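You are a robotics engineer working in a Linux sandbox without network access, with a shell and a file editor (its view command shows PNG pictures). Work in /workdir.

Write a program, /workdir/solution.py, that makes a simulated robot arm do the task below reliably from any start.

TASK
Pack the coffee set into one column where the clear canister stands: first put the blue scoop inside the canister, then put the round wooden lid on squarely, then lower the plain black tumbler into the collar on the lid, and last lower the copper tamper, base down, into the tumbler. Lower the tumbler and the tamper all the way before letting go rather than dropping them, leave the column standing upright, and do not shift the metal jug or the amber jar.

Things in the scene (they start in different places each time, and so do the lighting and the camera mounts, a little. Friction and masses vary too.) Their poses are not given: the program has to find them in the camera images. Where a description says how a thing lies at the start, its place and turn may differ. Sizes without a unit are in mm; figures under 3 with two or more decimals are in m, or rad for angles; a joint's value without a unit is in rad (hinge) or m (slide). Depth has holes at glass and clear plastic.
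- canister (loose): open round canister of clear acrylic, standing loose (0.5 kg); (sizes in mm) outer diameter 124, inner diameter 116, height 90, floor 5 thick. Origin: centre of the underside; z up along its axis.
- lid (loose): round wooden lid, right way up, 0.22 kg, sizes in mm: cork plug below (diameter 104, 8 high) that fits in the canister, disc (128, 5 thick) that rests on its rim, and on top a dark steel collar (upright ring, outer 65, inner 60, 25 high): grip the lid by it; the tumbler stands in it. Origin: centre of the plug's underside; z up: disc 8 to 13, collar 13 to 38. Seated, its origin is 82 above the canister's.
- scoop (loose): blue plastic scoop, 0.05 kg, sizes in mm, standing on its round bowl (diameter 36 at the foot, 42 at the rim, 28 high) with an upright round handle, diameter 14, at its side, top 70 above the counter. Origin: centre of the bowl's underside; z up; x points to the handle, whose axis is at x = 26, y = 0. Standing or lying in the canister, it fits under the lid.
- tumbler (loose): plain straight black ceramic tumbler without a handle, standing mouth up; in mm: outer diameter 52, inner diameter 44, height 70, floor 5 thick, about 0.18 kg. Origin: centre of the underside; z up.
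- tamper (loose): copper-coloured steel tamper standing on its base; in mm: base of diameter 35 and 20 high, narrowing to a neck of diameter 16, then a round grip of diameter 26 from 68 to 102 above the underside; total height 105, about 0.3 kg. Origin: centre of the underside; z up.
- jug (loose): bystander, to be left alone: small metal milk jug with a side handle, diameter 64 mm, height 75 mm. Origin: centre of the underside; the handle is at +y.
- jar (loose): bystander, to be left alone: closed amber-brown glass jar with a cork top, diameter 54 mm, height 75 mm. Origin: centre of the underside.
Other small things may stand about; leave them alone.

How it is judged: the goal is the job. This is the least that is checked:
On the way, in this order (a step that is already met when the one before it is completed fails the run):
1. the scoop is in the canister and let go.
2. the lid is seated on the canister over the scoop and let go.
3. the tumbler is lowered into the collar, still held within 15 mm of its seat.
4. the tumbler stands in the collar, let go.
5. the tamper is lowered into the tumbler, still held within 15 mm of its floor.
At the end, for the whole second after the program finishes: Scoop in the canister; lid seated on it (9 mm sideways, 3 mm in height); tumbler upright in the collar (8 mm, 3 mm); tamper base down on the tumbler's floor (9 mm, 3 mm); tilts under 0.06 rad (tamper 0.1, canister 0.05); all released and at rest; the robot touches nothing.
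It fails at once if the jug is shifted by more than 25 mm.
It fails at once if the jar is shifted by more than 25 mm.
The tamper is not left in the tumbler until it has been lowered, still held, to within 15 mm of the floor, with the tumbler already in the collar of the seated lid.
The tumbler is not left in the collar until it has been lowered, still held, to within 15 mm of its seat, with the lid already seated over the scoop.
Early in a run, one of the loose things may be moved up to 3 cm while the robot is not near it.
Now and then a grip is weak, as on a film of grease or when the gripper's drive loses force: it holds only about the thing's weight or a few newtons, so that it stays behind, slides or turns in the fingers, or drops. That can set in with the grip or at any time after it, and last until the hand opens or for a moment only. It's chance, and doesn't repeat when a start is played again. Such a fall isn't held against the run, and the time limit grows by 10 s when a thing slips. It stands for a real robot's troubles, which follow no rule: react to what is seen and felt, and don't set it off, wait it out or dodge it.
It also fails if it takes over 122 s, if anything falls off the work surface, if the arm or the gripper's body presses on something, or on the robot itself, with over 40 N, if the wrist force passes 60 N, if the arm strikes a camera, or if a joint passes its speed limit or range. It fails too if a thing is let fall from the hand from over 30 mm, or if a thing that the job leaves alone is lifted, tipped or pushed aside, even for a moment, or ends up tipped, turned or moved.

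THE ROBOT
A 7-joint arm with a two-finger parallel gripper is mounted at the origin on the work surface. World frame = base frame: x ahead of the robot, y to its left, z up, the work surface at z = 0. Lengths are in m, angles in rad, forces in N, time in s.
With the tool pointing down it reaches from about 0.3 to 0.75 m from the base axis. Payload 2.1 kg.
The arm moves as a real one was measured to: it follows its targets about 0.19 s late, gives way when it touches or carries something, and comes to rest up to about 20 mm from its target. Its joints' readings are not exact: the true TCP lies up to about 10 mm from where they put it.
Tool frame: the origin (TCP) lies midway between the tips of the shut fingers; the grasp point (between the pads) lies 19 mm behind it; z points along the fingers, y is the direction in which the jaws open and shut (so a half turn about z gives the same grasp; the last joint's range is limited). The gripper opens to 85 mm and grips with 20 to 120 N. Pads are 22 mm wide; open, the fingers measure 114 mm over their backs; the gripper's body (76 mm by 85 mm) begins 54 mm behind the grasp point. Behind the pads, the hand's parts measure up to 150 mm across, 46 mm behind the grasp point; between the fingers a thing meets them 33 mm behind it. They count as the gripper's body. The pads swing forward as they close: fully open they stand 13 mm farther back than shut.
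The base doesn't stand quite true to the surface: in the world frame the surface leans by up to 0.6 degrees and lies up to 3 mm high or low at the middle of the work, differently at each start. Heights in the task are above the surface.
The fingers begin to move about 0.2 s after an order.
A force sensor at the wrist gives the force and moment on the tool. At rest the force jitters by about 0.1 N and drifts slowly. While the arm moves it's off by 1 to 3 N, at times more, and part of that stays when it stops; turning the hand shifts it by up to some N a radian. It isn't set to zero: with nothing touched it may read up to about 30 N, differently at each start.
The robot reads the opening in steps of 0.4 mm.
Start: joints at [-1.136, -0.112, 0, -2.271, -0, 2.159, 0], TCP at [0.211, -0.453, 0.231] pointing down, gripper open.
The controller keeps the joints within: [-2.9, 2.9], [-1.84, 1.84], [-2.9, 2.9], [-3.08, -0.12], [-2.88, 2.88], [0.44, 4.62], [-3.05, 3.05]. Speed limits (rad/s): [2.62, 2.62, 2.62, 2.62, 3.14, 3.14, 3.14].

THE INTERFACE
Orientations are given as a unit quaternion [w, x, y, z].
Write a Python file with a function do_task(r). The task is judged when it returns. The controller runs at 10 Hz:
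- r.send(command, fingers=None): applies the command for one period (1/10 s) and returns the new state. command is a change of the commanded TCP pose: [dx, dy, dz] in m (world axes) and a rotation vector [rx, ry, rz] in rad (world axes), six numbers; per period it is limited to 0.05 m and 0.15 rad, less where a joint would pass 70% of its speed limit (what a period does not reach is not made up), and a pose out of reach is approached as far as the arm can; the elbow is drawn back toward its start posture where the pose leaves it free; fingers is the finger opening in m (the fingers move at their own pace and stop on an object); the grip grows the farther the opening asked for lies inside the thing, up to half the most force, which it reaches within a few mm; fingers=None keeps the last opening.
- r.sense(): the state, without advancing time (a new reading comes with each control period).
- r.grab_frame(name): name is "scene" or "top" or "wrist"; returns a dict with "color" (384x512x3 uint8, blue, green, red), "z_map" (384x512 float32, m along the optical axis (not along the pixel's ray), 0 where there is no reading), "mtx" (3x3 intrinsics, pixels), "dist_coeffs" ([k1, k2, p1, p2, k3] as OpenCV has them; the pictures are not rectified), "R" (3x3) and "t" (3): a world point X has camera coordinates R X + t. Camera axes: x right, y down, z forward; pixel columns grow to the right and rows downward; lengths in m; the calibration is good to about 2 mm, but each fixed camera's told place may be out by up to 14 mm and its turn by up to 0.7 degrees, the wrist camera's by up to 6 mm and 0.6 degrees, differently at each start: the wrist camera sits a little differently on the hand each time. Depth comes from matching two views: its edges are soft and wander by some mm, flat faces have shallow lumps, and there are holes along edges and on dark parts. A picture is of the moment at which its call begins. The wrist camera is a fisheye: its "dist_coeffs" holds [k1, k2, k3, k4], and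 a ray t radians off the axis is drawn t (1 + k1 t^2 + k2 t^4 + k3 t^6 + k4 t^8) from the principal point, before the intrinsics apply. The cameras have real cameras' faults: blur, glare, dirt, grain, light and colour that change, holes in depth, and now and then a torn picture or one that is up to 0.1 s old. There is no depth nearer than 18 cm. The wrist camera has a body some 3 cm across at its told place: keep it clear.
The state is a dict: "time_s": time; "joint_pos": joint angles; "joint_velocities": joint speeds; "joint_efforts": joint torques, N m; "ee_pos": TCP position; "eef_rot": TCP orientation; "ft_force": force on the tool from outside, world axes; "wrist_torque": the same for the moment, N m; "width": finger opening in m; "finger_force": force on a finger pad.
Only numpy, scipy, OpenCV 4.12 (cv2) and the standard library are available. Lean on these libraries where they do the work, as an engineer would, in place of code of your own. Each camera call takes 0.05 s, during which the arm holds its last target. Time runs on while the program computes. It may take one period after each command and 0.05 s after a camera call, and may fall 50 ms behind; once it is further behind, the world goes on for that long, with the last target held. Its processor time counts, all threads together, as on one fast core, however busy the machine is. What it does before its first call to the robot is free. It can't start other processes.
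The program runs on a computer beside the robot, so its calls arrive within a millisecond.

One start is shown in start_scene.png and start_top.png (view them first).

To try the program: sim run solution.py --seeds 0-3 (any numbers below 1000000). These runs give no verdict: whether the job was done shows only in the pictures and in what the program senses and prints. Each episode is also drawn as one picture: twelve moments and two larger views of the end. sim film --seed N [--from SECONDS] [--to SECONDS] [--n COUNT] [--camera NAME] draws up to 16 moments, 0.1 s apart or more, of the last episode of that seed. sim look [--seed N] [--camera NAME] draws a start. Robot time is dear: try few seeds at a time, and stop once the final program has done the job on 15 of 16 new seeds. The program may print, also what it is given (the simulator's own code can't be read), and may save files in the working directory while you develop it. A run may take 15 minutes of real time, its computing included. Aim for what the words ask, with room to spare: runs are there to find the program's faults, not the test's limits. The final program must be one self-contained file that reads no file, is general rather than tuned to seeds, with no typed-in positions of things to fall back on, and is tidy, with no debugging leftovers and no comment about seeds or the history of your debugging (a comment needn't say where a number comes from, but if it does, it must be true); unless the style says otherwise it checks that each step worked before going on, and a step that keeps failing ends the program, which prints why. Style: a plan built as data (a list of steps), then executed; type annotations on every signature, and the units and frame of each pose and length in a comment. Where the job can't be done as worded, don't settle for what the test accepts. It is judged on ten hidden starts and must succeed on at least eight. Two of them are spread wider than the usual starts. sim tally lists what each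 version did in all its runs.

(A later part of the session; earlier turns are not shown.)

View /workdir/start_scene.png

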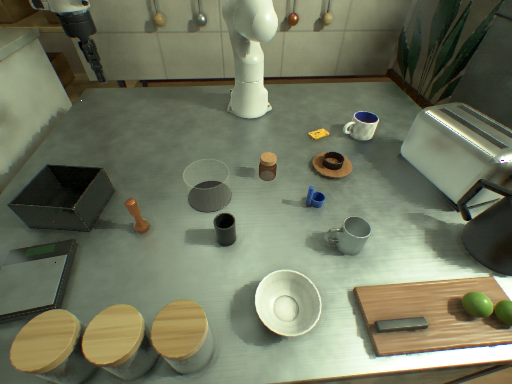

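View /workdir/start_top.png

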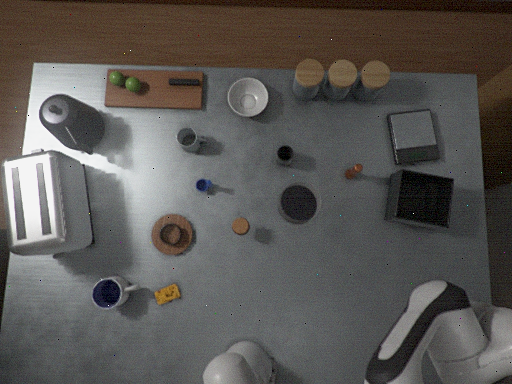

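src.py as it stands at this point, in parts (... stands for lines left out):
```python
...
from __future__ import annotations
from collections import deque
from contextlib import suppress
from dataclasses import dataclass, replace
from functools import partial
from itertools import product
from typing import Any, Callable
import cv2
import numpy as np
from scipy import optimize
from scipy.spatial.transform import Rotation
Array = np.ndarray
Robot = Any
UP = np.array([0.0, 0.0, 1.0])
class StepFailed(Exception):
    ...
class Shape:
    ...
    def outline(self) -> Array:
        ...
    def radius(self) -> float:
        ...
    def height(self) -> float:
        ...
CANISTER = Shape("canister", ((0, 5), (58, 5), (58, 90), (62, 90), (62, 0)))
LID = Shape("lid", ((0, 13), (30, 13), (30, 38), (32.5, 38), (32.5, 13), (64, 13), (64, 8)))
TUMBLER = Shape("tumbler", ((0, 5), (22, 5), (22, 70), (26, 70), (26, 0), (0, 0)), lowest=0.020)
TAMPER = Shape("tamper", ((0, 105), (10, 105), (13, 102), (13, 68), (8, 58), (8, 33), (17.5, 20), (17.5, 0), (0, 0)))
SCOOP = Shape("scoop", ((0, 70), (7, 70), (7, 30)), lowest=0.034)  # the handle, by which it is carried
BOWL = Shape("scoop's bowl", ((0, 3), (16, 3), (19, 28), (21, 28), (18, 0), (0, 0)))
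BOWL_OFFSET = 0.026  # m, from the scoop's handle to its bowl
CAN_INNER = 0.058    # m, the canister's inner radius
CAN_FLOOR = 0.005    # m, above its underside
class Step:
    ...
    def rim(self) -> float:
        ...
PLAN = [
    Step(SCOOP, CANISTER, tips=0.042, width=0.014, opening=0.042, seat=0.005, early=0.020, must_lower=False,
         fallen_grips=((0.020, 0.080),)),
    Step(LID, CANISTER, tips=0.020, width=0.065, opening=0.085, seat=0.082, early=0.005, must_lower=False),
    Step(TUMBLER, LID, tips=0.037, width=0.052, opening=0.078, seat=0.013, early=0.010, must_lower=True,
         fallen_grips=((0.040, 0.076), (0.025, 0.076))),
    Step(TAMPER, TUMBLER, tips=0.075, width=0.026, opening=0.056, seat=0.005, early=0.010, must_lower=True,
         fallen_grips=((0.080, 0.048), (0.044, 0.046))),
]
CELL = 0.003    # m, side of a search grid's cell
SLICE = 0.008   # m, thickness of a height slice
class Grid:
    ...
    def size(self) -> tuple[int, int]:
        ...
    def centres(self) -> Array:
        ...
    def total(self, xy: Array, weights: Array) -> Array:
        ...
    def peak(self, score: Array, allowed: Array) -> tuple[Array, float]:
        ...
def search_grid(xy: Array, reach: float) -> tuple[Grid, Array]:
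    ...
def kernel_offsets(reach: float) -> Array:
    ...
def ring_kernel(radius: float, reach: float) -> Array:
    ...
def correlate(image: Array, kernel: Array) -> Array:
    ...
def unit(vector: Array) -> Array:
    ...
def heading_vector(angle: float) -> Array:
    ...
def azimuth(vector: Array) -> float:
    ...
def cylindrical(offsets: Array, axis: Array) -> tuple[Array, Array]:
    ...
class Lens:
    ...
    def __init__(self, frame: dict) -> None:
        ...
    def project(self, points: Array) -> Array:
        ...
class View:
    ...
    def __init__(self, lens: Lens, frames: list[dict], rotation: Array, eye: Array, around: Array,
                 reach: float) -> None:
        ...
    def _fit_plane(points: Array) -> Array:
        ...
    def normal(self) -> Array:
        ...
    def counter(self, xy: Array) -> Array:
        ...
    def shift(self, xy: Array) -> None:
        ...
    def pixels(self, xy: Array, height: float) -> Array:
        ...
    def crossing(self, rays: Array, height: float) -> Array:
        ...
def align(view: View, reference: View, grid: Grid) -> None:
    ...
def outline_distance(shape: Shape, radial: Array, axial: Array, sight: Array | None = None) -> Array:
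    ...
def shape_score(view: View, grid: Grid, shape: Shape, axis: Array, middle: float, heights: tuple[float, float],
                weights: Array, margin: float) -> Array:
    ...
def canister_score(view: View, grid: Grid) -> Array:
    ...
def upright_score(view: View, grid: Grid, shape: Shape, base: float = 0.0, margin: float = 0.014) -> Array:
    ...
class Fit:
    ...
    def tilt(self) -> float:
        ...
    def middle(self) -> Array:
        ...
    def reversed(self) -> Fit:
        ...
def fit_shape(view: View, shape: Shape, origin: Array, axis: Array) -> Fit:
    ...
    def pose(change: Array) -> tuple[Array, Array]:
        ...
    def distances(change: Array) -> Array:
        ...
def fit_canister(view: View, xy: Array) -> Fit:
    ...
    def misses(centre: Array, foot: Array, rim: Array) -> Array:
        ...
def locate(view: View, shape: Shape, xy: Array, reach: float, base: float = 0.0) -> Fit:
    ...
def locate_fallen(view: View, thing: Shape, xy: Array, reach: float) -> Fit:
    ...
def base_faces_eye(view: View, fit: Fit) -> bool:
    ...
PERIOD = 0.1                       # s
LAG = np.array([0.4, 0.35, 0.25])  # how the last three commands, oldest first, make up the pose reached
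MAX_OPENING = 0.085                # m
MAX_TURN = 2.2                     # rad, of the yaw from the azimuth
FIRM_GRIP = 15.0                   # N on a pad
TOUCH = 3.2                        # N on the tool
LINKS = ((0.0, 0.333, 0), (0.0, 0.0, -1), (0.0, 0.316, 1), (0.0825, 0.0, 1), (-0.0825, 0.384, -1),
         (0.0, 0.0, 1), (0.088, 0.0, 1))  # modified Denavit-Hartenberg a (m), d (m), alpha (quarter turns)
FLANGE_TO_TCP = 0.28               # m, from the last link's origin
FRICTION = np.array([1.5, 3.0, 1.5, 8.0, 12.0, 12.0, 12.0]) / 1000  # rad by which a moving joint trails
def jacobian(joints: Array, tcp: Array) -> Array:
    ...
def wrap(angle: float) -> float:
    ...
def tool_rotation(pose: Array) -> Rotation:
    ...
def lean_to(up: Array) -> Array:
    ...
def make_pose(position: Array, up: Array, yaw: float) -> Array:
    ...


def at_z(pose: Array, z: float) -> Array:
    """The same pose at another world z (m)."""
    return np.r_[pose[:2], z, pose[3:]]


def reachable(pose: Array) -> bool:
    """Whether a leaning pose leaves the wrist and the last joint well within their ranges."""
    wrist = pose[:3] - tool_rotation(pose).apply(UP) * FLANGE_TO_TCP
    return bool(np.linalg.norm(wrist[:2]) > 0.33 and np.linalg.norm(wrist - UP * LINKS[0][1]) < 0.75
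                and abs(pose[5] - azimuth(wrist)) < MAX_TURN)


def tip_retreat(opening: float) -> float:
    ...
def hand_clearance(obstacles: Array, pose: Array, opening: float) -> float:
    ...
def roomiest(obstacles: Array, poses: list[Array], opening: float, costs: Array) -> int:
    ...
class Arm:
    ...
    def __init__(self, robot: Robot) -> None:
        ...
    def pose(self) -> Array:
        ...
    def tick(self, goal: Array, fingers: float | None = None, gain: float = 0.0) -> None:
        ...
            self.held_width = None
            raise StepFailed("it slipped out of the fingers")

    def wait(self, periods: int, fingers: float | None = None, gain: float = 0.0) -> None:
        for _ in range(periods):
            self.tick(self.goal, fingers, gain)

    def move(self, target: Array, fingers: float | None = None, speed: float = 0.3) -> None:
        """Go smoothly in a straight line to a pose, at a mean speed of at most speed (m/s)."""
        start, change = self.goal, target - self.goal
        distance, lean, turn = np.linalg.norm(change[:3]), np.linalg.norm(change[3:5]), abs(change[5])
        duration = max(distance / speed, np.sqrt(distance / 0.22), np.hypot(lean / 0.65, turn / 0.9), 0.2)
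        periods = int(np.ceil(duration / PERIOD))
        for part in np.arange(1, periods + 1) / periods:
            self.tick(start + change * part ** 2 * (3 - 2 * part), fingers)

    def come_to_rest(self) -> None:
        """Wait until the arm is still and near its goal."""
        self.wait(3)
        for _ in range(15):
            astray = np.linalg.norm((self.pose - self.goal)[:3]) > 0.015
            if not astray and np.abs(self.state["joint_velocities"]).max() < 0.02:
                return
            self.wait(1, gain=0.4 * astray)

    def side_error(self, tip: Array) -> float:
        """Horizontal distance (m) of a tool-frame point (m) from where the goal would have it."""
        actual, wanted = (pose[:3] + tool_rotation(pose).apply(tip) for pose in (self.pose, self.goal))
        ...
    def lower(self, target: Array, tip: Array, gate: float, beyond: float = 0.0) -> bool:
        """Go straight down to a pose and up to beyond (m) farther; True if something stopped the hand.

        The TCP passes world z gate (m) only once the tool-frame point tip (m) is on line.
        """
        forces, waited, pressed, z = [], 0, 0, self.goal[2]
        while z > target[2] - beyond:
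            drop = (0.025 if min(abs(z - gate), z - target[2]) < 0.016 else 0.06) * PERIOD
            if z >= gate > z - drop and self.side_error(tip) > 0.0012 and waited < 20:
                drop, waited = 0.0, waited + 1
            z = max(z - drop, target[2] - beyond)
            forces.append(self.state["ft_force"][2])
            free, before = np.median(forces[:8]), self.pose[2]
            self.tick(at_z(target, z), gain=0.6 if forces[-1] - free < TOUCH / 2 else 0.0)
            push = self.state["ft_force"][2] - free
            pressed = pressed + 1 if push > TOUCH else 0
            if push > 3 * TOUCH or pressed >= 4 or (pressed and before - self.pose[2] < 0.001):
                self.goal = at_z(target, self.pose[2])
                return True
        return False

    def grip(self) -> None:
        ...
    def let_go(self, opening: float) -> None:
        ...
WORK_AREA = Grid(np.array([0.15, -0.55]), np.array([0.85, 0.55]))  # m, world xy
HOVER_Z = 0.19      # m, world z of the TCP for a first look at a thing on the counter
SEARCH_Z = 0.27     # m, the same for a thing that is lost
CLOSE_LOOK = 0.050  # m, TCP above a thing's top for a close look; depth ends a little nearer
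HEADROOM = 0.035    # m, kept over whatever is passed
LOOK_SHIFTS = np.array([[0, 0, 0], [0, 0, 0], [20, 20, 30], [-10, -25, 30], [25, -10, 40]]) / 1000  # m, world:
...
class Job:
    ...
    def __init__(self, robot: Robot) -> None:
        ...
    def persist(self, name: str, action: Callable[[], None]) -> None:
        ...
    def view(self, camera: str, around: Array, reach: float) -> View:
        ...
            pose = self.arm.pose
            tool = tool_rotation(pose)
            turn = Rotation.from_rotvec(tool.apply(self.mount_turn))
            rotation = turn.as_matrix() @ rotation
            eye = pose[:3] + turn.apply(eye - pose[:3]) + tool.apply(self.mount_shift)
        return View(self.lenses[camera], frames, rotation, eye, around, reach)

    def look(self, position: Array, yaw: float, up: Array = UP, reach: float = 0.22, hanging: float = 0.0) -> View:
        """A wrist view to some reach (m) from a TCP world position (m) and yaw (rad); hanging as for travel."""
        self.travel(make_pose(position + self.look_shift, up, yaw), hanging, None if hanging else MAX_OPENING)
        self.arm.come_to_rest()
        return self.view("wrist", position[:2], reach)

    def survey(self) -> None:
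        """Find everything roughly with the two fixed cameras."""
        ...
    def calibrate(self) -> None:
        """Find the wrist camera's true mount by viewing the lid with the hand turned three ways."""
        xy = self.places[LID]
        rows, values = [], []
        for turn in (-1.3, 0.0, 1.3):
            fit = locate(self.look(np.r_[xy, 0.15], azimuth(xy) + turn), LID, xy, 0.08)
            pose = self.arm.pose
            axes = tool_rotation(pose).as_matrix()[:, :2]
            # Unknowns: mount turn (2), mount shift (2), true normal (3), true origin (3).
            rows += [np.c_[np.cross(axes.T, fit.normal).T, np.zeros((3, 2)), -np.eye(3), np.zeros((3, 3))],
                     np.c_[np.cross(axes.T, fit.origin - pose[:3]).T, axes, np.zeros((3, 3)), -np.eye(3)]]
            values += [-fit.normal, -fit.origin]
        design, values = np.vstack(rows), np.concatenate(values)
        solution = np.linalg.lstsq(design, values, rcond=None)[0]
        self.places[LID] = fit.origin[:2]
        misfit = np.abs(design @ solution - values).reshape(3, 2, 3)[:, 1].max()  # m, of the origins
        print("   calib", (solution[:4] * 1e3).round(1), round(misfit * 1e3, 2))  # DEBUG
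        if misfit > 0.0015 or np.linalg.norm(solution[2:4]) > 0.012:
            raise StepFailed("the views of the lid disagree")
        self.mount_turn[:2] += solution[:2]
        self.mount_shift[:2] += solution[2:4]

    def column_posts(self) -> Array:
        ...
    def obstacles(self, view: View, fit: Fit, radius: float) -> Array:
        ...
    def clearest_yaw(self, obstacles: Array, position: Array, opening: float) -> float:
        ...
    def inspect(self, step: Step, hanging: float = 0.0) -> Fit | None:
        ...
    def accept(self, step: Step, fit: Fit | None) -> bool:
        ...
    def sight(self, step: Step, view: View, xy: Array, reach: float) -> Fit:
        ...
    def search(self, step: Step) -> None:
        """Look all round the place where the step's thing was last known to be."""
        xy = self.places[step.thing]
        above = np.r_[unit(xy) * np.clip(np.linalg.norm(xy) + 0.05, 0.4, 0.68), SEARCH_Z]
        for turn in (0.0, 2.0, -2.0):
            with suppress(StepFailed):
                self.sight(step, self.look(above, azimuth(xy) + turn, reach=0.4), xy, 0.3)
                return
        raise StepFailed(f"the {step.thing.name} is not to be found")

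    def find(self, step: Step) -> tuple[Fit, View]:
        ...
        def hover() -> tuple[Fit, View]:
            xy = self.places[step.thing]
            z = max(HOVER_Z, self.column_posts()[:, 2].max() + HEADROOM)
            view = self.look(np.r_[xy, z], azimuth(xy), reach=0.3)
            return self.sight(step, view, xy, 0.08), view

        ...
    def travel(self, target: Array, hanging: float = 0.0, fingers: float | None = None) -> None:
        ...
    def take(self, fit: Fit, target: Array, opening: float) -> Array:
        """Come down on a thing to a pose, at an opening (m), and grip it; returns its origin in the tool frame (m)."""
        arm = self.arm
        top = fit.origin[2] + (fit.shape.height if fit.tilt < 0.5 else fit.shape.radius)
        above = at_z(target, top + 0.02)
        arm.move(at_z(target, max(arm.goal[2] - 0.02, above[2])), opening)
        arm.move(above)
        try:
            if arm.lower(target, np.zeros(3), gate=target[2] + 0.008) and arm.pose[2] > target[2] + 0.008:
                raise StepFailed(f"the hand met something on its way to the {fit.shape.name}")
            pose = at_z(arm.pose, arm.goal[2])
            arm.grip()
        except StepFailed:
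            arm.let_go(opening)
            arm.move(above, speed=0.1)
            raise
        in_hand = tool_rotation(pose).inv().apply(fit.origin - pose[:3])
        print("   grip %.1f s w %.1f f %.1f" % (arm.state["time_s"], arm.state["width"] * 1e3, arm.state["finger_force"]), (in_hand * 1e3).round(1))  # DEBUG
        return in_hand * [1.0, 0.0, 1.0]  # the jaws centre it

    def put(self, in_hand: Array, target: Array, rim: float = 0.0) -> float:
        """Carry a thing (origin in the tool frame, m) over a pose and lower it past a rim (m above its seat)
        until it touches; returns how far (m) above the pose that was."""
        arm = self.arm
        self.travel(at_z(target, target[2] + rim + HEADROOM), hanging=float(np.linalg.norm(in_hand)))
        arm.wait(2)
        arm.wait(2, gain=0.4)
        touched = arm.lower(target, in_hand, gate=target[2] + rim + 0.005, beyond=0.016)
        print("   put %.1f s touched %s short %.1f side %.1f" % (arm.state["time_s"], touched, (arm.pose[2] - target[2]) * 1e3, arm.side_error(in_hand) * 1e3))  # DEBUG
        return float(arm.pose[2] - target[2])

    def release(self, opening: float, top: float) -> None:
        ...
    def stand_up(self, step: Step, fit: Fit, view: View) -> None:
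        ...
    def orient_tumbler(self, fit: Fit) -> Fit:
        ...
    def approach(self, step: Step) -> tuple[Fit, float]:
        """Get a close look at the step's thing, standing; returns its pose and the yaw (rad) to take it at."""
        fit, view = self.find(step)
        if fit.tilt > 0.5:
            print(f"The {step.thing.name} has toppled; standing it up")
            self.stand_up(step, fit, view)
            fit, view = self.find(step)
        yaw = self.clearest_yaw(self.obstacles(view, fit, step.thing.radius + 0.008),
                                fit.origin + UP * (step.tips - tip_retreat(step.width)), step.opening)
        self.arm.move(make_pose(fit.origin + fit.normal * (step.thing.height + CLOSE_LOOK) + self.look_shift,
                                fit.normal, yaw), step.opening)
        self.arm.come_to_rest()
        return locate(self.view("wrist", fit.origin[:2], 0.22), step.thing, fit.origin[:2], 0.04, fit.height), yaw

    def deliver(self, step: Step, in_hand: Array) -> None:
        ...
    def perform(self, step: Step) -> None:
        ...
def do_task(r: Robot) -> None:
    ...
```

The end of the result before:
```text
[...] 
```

```bash
cd /workdir; python3 - <<'E'
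s=open('src.py').read()
s=s.replace('''def reachable(''','''def run_up(pose: Array, z: float) -> Array:
    """Where to start, at world z (m), a descent to a pose: a little farther from the base, so that the
    elbow only closes on the way and does not stick in reversing."""
    return at_z(pose, z) + np.r_[unit(pose[:2]) * 0.008, np.zeros(4)]


def reachable(''')
s=s.replace('''        """Go straight down to a pose and''','''        """Go down to a pose and''')
s=s.replace('''        forces, waited, pressed, z = [], 0, 0, self.goal[2]
''','''        start = self.goal
        forces, waited, pressed, z = [], 0, 0, start[2]
''')
s=s.replace('''            self.tick(at_z(target, z), gain=0.6 if''','''            aside = np.clip((z - gate) / max(start[2] - gate, 0.005), 0, 1) * (start - target)
            self.tick(at_z(target + aside, z), gain=0.6 if''')
s=s.replace("self.goal = at_z(target, self.pose[2])","self.goal = at_z(self.goal, self.pose[2])")
s=s.replace("self.side_error(tip) > 0.0012 and waited < 20","self.side_error(tip) > 0.0015 and waited < 20")
s=s.replace('''        above = at_z(target, top + 0.02)
        arm.move(at_z(target, max(arm.goal[2] - 0.02, above[2])), opening)
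        arm.move(above)
''','''        above = run_up(target, top + 0.02)
        if np.linalg.norm((above - arm.goal)[:2]) > 0.015:
            arm.move(at_z(above, max(arm.goal[2], above[2])), opening)
        arm.move(above, opening)
''')
s=s.replace("            arm.move(above, speed=0.1)\n","            arm.move(at_z(arm.goal, top + CLOSE_LOOK), speed=0.1)\n")
s=s.replace("self.travel(at_z(target, target[2] + rim + HEADROOM), hanging","self.travel(run_up(target, target[2] + rim + HEADROOM), hanging")
s=s.replace("speed: float = 0.3)","speed: float = 0.35)")
s=s.replace('''    def come_to_rest(self) -> None:
        """Wait until the arm is still and near its goal."""
        self.wait(3)
        for _ in range(15):
            astray = np.linalg.norm((self.pose - self.goal)[:3]) > 0.015
            if not astray and np.abs(self.state["joint_velocities"]).max() < 0.02:
''','''    def come_to_rest(self, creep: float = 0.02) -> None:
        """Wait until the arm is near its goal with no joint faster than creep (rad/s)."""
        self.wait(3)
        for _ in range(15):
            astray = np.linalg.norm((self.pose - self.goal)[:3]) > 0.018
            if not astray and np.abs(self.state["joint_velocities"]).max() < creep:
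''')
s=s.replace('''    def look(self, position: Array, yaw: float, up: Array = UP, reach: float = 0.22, hanging: float = 0.0) -> View:
        """A wrist view to some reach (m) from a TCP world position (m) and yaw (rad); hanging as for travel."""
''','''    def look(self, position: Array, yaw: float, up: Array = UP, hanging: float = 0.0, wide: bool = False) -> View:
        """A wrist view from a TCP world position (m) and yaw (rad); hanging as for travel.

        A wide view takes in more of the counter and does not wait for the last creep of the arm.
        """
''').replace('''        self.arm.come_to_rest()
        return self.view("wrist", position[:2], reach)''','''        self.arm.come_to_rest(0.05 if wide else 0.02)
        return self.view("wrist", position[:2], 0.35 if wide else 0.22)''').replace("reach=0.4)","wide=True)").replace("reach=0.3)","wide=True)")
s=s.replace("(-1.3, 0.0, 1.3)","(-1.15, 0.0, 1.15)")
open('src.py','w').write(s)
E
cat > inj_tail.py <<'E'

class Inject:
    """Test harness: opens the fingers briefly some ticks after the n-th firm grip."""
    def __init__(s,r,plan): s.r=r;s.plan=plan;s.n=0;s.t=None;s.was=False;s.last=.085;s.k=0
    def __getattr__(s,a): return getattr(s.r,a)
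    def send(s,c,f=None):
        if f is not None: s.last=f
        g=s.last
        if s.t is not None:
            s.t+=1
            if s.n in s.plan and s.plan[s.n]<=s.t<s.plan[s.n]+2:
                g=min(s.w+.02,.085)
                if s.t==s.plan[s.n]: print('   INJECT',s.r.sense()['time_s'])
        st=s.r.send(c,g)
        if s.last>0: s.t=None
        elif s.t is None and st['finger_force']>30: s.n+=1;s.t=0;s.w=st['width']
        return st
_do2=do_task
def do_task(r): _do2(Inject(r,INJ))
E
cat > inj.sh <<'E'
# usage: inj.sh seed "{grip:ticks}"
(cat src.py dev_tail.py; echo "INJ=$2"; cat inj_tail.py) > inj_$1.py; sim run inj_$1.py --seeds $1 | grep -v "survey\|peaks"
E
cat src.py dev_tail.py > dev.py; rm -f data/run_*; sim run dev.py --seeds 3 | grep -v "see \|survey\|room"; bash inj.sh 4 "{1:14}"; bash inj.sh 8 "{3:16}"; bash inj.sh 9 "{4:10}"
```

```text
seed 3: ran (96.5 s, 0.75 s of it while the program computed)
  peaks (forces smoothed over 0.04 s; joint_speed as a share of its limit): {'wrist_N': 14.71, 'joint_speed': 0.44}
  printed:
       calib [ 5.6 -3.7  1.3  0.3] 0.09
    20.3 s, scoop to canister: the grip is weak
       grip 25.3 s w 12.9 f 23.2 [ 0.1  0.4 41.8]
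       scoop area 3.749765577542279
       put 35.4 s touched True short -4.0 side 3.1
       scoop area 840.8162319723772
       grip 46.9 s w 61.9 f 68.5 [-2.3  0.1 12.9]
       put 51.5 s touched True short 1.8 side 0.9
       placed off [ 0.3 -1.4 -0.3]
    66.1 s, tumbler to lid: the grip is weak
       grip 72.9 s w 50.8 f 62.5 [ 0.3 -0.1 32.8]
       put 77.8 s touched True short 3.3 side 0.9
       placed off [ 1.  -2.8  0.2]
       grip 87.8 s w 24.0 f 59.1 [ 0.3 -0.6 74.2]
       put 93.2 s touched True short -0.3 side 1.3
       placed off [-0.1  0.1 -0. ]
    The column is packed, after 95.2 s
    log 160100
seed 3 drawn, picture: /workdir/pics/film_33_3.png
1 run
seed 4: ran (85.06 s, 1.11 s of it while the program computed)
  printed:
       see lid 0.86 [ 518.9 -334.9    3.6] h -0.1 tilt 0.001 sup 0.98 [0.0008 0.0252]
       see lid 0.81 [ 517.8 -335.7    3.7] h -0.2 tilt 0.001 sup 0.98 [-0.0042  0.0268]
       see lid 0.83 [ 518.  -337.3    3.7] h -0.2 tilt 0.001 sup 0.98 [-0.0074  0.023 ]
       calib [ 3.1 -3.5  1.9  0.2] 0.07
       see scoop 0.90 [567.5  56.8   2. ] h -0.4 tilt 0.013 sup 0.95 [-0.0128  0.0125]
       room 4 of 45
       see scoop 0.84 [566.6  57.7   2.3] h -0.3 tilt 0.015 sup 1.00 [-0.0114  0.0084]
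    19.4 s, scoop to canister: the grip is weak
       see scoop 0.80 [567.9  54.6   2.3] h -0.3 tilt 0.022 sup 0.95 [-0.013   0.0122]
       room 16 of 45
       see scoop 0.80 [566.8  56.4   2.5] h -0.1 tilt 0.015 sup 0.98 [-0.011   0.0087]
       grip 24.5 s w 12.2 f 58.4 [ 0.1 -0.3 41.8]
       see canister 0.40 [441.6 189.1   2.7] h 0.0 tilt 0.000 sup 0.70 [-0.016   0.0041]
       room 1000 of 45
       scoop area 13.445307371656789
       put 33.3 s touched True short -0.5 side 2.2
       see canister 0.42 [441.2 189.7   2.6] h 0.0 tilt 0.000 sup 0.75 [-0.0152  0.0037]
       room 1000 of 45
       scoop area 824.056101861052
       see lid 0.88 [ 518.5 -337.4    3.8] h -0.2 tilt 0.001 sup 0.98 [-0.0019  0.023 ]
       room 81 of 45
       see lid 0.75 [ 519.1 -334.8    3.8] h -0.2 tilt 0.001 sup 0.99 [-0.0035  0.0217]
       grip 44.4 s w 64.1 f 66.4 [-1.2 -0.9 12.9]
       put 48.7 s touched True short 1.8 side 0.8
       see lid 0.78 [441.5 188.4  84.5] h 81.9 tilt 0.001 sup 1.00 [-0.0142  0.0044]
       placed off [ 1.5 -1.6 -0.1]
       see tumbler 0.68 [ 588.  -209.1    3.3] h -0.3 tilt 0.006 sup 0.95 [-0.0069  0.02  ]
       room 29 of 45
       see tumbler 0.79 [ 587.7 -207.6    3.2] h -0.2 tilt 0.006 sup 0.98 [-0.0075  0.0195]
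       grip 61.7 s w 51.2 f 62.7 [-0.1 -0.1 32.8]
       put 67.4 s touched True short 3.9 side 2.1
       see tumbler 0.64 [443.4 189.4  97.6] h 94.9 tilt 0.001 sup 0.97 [-0.0144  0.0053]
       placed off [2.1 0.9 0.1]
       see tamper 0.70 [678.8  33.2   2.8] h -0.3 tilt 0.007 sup 0.96 [-0.0132  0.0153]
       room 70 of 45
       see tamper 0.68 [677.9  33.9   2.6] h -0.2 tilt 0.001 sup 0.97 [-0.0135  0.0151]
       grip 76.2 s w 24.3 f 58.9 [ 0.4  0.1 74.2]
       put 81.9 s touched True short 0.1 side 1.2
       see tamper 0.65 [445.1 189.  102.7] h 99.9 tilt 0.005 sup 0.97 [-0.0147  0.0058]
       placed off [ 1.8 -0.3  0.1]
    The column is packed, after 83.7 s
    log 63450
seed 4 drawn, picture: /workdir/pics/film_34_4.png
1 run
seed 8: stopped at 122.01 s: out of time (122.01 s, 1.6 s of it while the program computed)
  printed:
       see lid 0.87 [ 454.5 -259.5    5.5] h -0.1 tilt 0.001 sup 0.97 [-0.0103  0.022 ]
       see lid 0.86 [ 456.1 -260.1    5.5] h -0.2 tilt 0.001 sup 0.98 [-0.0104  0.0164]
       see lid 0.84 [ 457.2 -259.6    5.5] h -0.2 tilt 0.000 sup 0.98 [-0.0055  0.0143]
       calib [-4.4 -2.3 -0.3 -1.9] 0.17
       see scoop 1.00 [ 706.1 -174.1    5.7] h -0.3 tilt 0.021 sup 0.95 [-0.0104  0.0206]
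       room 17 of 45
       see scoop 0.93 [ 706.  -173.3    6. ] h -0.2 tilt 0.010 sup 0.98 [-0.0111  0.0199]
       grip 17.1 s w 11.8 f 58.5 [ 0.4 -0.3 41.8]
       see canister 0.44 [359.6 275.9   5. ] h 0.0 tilt 0.000 sup 0.78 [-0.0172 -0.0008]
       room 1000 of 45
       scoop area 8.256346020758274
       put 26.0 s touched True short 1.8 side 1.4
       see canister 0.42 [359.5 277.    5.2] h 0.0 tilt 0.000 sup 0.78 [-0.0167 -0.0025]
       room 123 of 45
       scoop area 918.3382351108696
       see lid 0.88 [ 456.3 -259.6    5.6] h -0.2 tilt 0.001 sup 0.98 [-0.0066  0.0188]
       room 1000 of 45
       see lid 0.73 [ 456.1 -257.2    5.7] h -0.2 tilt 0.001 sup 0.99 [-0.0074  0.0174]
       grip 37.4 s w 62.3 f 68.2 [-2.4  0.6 12.9]
       put 41.9 s touched True short 2.1 side 0.7
       see lid 0.79 [360.5 276.5  87.3] h 81.9 tilt 0.001 sup 0.99 [-0.0163 -0.0019]
       placed off [ 2.3 -0.4  0. ]
       see tumbler 0.69 [524.8 -63.2   4.9] h -0.5 tilt 0.001 sup 0.96 [-0.0124  0.0139]
       room 35 of 45
       see tumbler 0.76 [524.2 -61.9   5.1] h -0.3 tilt 0.002 sup 0.98 [-0.0131  0.0127]
       grip 54.3 s w 50.1 f 62.4 [-0.3  0.5 32.8]
       INJECT 55.1417
    56.1 s, tumbler to lid: it slipped out of the fingers
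       miss tumbler 0.00
       see lid 0.83 [361.4 275.5  87.3] h 81.9 tilt 0.000 sup 0.99 [-0.0166 -0.0004]
       miss tumbler 0.15
       fallen tumbler 0.47 [(array([598., -17.,  32.]), array([0.9 , 0.44, 0.  ]), 0.76), (array([603., -15.,  32.]), array([-0.9 , -0.44,  0.  ]), 0.82), (array([587., -15.,  29.]), array([-0.43,  0.83, -0.36]), 0.44)]
    The tumbler has toppled; standing it up
       fallen tumbler 0.92 [(array([602., -17.,  30.]), array([ 0.91,  0.43, -0.  ]), 0.97), (array([602., -17.,  30.]), array([ 0.91,  0.42, -0.01]), 0.98), (array([602., -17.,  30.]), array([ 0.91,  0.42, -0.01]), 0.98)]
       end 0.9942822435017156
       room 19 of 2
       room 101 of 34
       stand [ 0.61 -0.01  0.02 -0.24  0.47  0.44] [ 0.61 -0.06  0.05  0.52 -0.92  0.52]
       grip 68.9 s w 50.1 f 62.1 [-38.3  -0.2  15.3]
       put 75.1 s touched True short -5.5 side 2.5
       see tumbler 0.81 [615.2 -64.5   5.4] h -0.4 tilt 0.003 sup 0.97 [-0.0124  0.0147]
       room 26 of 45
       see tumbler 0.87 [614.6 -62.9   5.4] h -0.3 tilt 0.004 sup 0.99 [-0.0127  0.0144]
       grip 82.7 s w 50.5 f 62.4 [ 2.9  1.  32.8]
       put 86.7 s touched True short 26.2 side 2.5
       put 91.6 s touched True short 1.4 side 2.8
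    92.8 s, tumbler to lid: it stopped short of its seat in the lid
       miss tumbler 0.00
       see lid 0.85 [362.3 274.8  86.8] h 82.0 tilt 0.001 sup 0.98 [-0.0175  0.0011]
       see tumbler 0.57 [619.9 -66.4   5.4] h -0.4 tilt 0.009 sup 0.97 [-0.0139  0.0156]
       room 39 of 45
       see tumbler 0.56 [619.5 -64.3   5.4] h -0.3 tilt 0.001 sup 0.99 [-0.0143  0.0145]
       grip 105.0 s w 51.2 f 62.6 [-0.3  0.  32.8]
       put 108.9 s touched True short 25.6 side 3.8
       put 113.3 s touched True short 0.8 side 0.8
    114.5 s, tumbler to lid: it stopped short of its seat in the lid
       miss tumbler 0.00
       see lid 0.85 [362.1 273.8  87. ] h 81.9 tilt 0.000 sup 0.99 [-0.0163  0.003 ]
       see tumbler 0.63 [620.8 -68.1   4.7] h -0.5 tilt 0.002 sup 0.94 [-0.0116  0.0175]
       room 42 of 45
seed 8 drawn, picture: /workdir/pics/film_35_8.png
1 run
seed 9: ran (102.77 s, 1.48 s of it while the program computed)
  printed:
       see lid 0.86 [381.1 278.3   4.9] h -0.2 tilt 0.002 sup 0.97 [-0.0087 -0.0005]
       see lid 0.86 [378.4 276.1   5.1] h -0.2 tilt 0.001 sup 0.97 [-0.0081  0.0047]
       see lid 0.86 [379.2 272.8   5. ] h -0.1 tilt 0.001 sup 0.97 [-0.0132  0.0079]
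       calib [-0.8  5.2  1.1  2.5] 0.09
       see scoop 0.89 [716.8 119.2   4.9] h -0.4 tilt 0.006 sup 0.98 [-0.0131  0.0171]
       room 17 of 45
       see scoop 0.98 [715.3 120.8   4.8] h -0.3 tilt 0.015 sup 0.98 [-0.0132  0.0159]
       grip 18.7 s w 11.8 f 58.4 [-1.6 -0.1 41.8]
       see canister 0.36 [ 534.9 -157.5    5.8] h 0.0 tilt 0.000 sup 0.74 [-0.0063  0.0214]
       room 28 of 45
       scoop area 0.0
       put 27.6 s touched True short -0.2 side 1.1
       see canister 0.42 [ 535.2 -156.4    6.2] h 0.0 tilt 0.000 sup 0.79 [-0.0076  0.0203]
       room 81 of 45
       scoop area 932.4425295269671
       see lid 0.88 [382.1 274.4   5.3] h -0.2 tilt 0.002 sup 0.97 [-0.0131  0.0034]
       room 1000 of 45
       see lid 0.76 [379.7 275.9   4.9] h -0.2 tilt 0.000 sup 0.99 [-0.012   0.0003]
       grip 38.5 s w 61.9 f 70.1 [-1.4  0.1 13. ]
       put 44.2 s touched True short 1.4 side 1.7
       see lid 0.80 [ 532.5 -155.6   88.1] h 81.8 tilt 0.001 sup 0.99 [-0.0066  0.0194]
       placed off [-2.2 -0.8 -0.2]
       see tumbler 0.64 [543.5 226.2   4.4] h -0.6 tilt 0.010 sup 0.95 [-0.0143  0.0083]
       room 24 of 45
       see tumbler 0.81 [542.5 227.5   4.4] h -0.5 tilt 0.001 sup 0.98 [-0.0137  0.0073]
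       grip 55.0 s w 51.2 f 62.5 [ 0.4  0.4 32.8]
       put 60.9 s touched True short 0.5 side 0.2
       see tumbler 0.70 [ 532.2 -157.2  100.9] h 94.5 tilt 0.002 sup 0.98 [-0.0066  0.0201]
       placed off [-0.2 -1.9 -0.2]
       see tamper 0.59 [476.5  21.5   5.3] h -0.4 tilt 0.003 sup 0.96 [-0.0107  0.0138]
       room 47 of 45
       see tamper 0.67 [476.3  22.1   5.2] h -0.3 tilt 0.008 sup 0.96 [-0.0104  0.013 ]
       grip 68.2 s w 24.3 f 58.9 [-0.   0.2 74.2]
       INJECT 68.5417
    69.3 s, tamper to tumbler: it slipped out of the fingers
       see tamper 0.35 [469.5  66.1   8.8] h 3.9 tilt 0.401 sup 0.72 [-0.0105  0.014 ]
       fallen tamper 0.57 [(array([468., 103.,  19.]), array([-0.18,  0.98, -0.06]), 0.94), (array([468., 103.,  20.]), array([-0.19,  0.98, -0.07]), 0.94), (array([470.,  88.,  22.]), array([ 0.15, -0.97,  0.19]), 0.74)]
    The tamper has toppled; standing it up
       room 156 of 8
       room 185 of 25
       stand [ 0.46  0.13  0.02 -0.83 -0.16  1.76] [ 0.47  0.15  0.08  0.78 -0.01  1.57]
       grip 78.1 s w 23.3 f 59.3 [-60.2  -4.4  55.7]
       put 84.3 s touched False short -11.9 side 1.1
       see tamper 0.67 [474.9 156.4   4.9] h -0.4 tilt 0.004 sup 0.97 [-0.0124  0.0099]
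       room 55 of 45
       see tamper 0.69 [474.8 157.4   4.9] h -0.3 tilt 0.008 sup 0.98 [-0.0125  0.0083]
       grip 93.6 s w 24.3 f 58.9 [ 0.1  0.4 74.2]
       put 99.6 s touched True short 0.3 side 1.5
       see tamper 0.65 [ 533.4 -157.5  106.2] h 99.6 tilt 0.013 sup 0.98 [-0.0063  0.0207]
       placed off [ 1.3 -0.4  0.3]
    The column is packed, after 101.4 s
    log 17085
seed 9 drawn, picture: /workdir/pics/film_36_9.png
1 run
```

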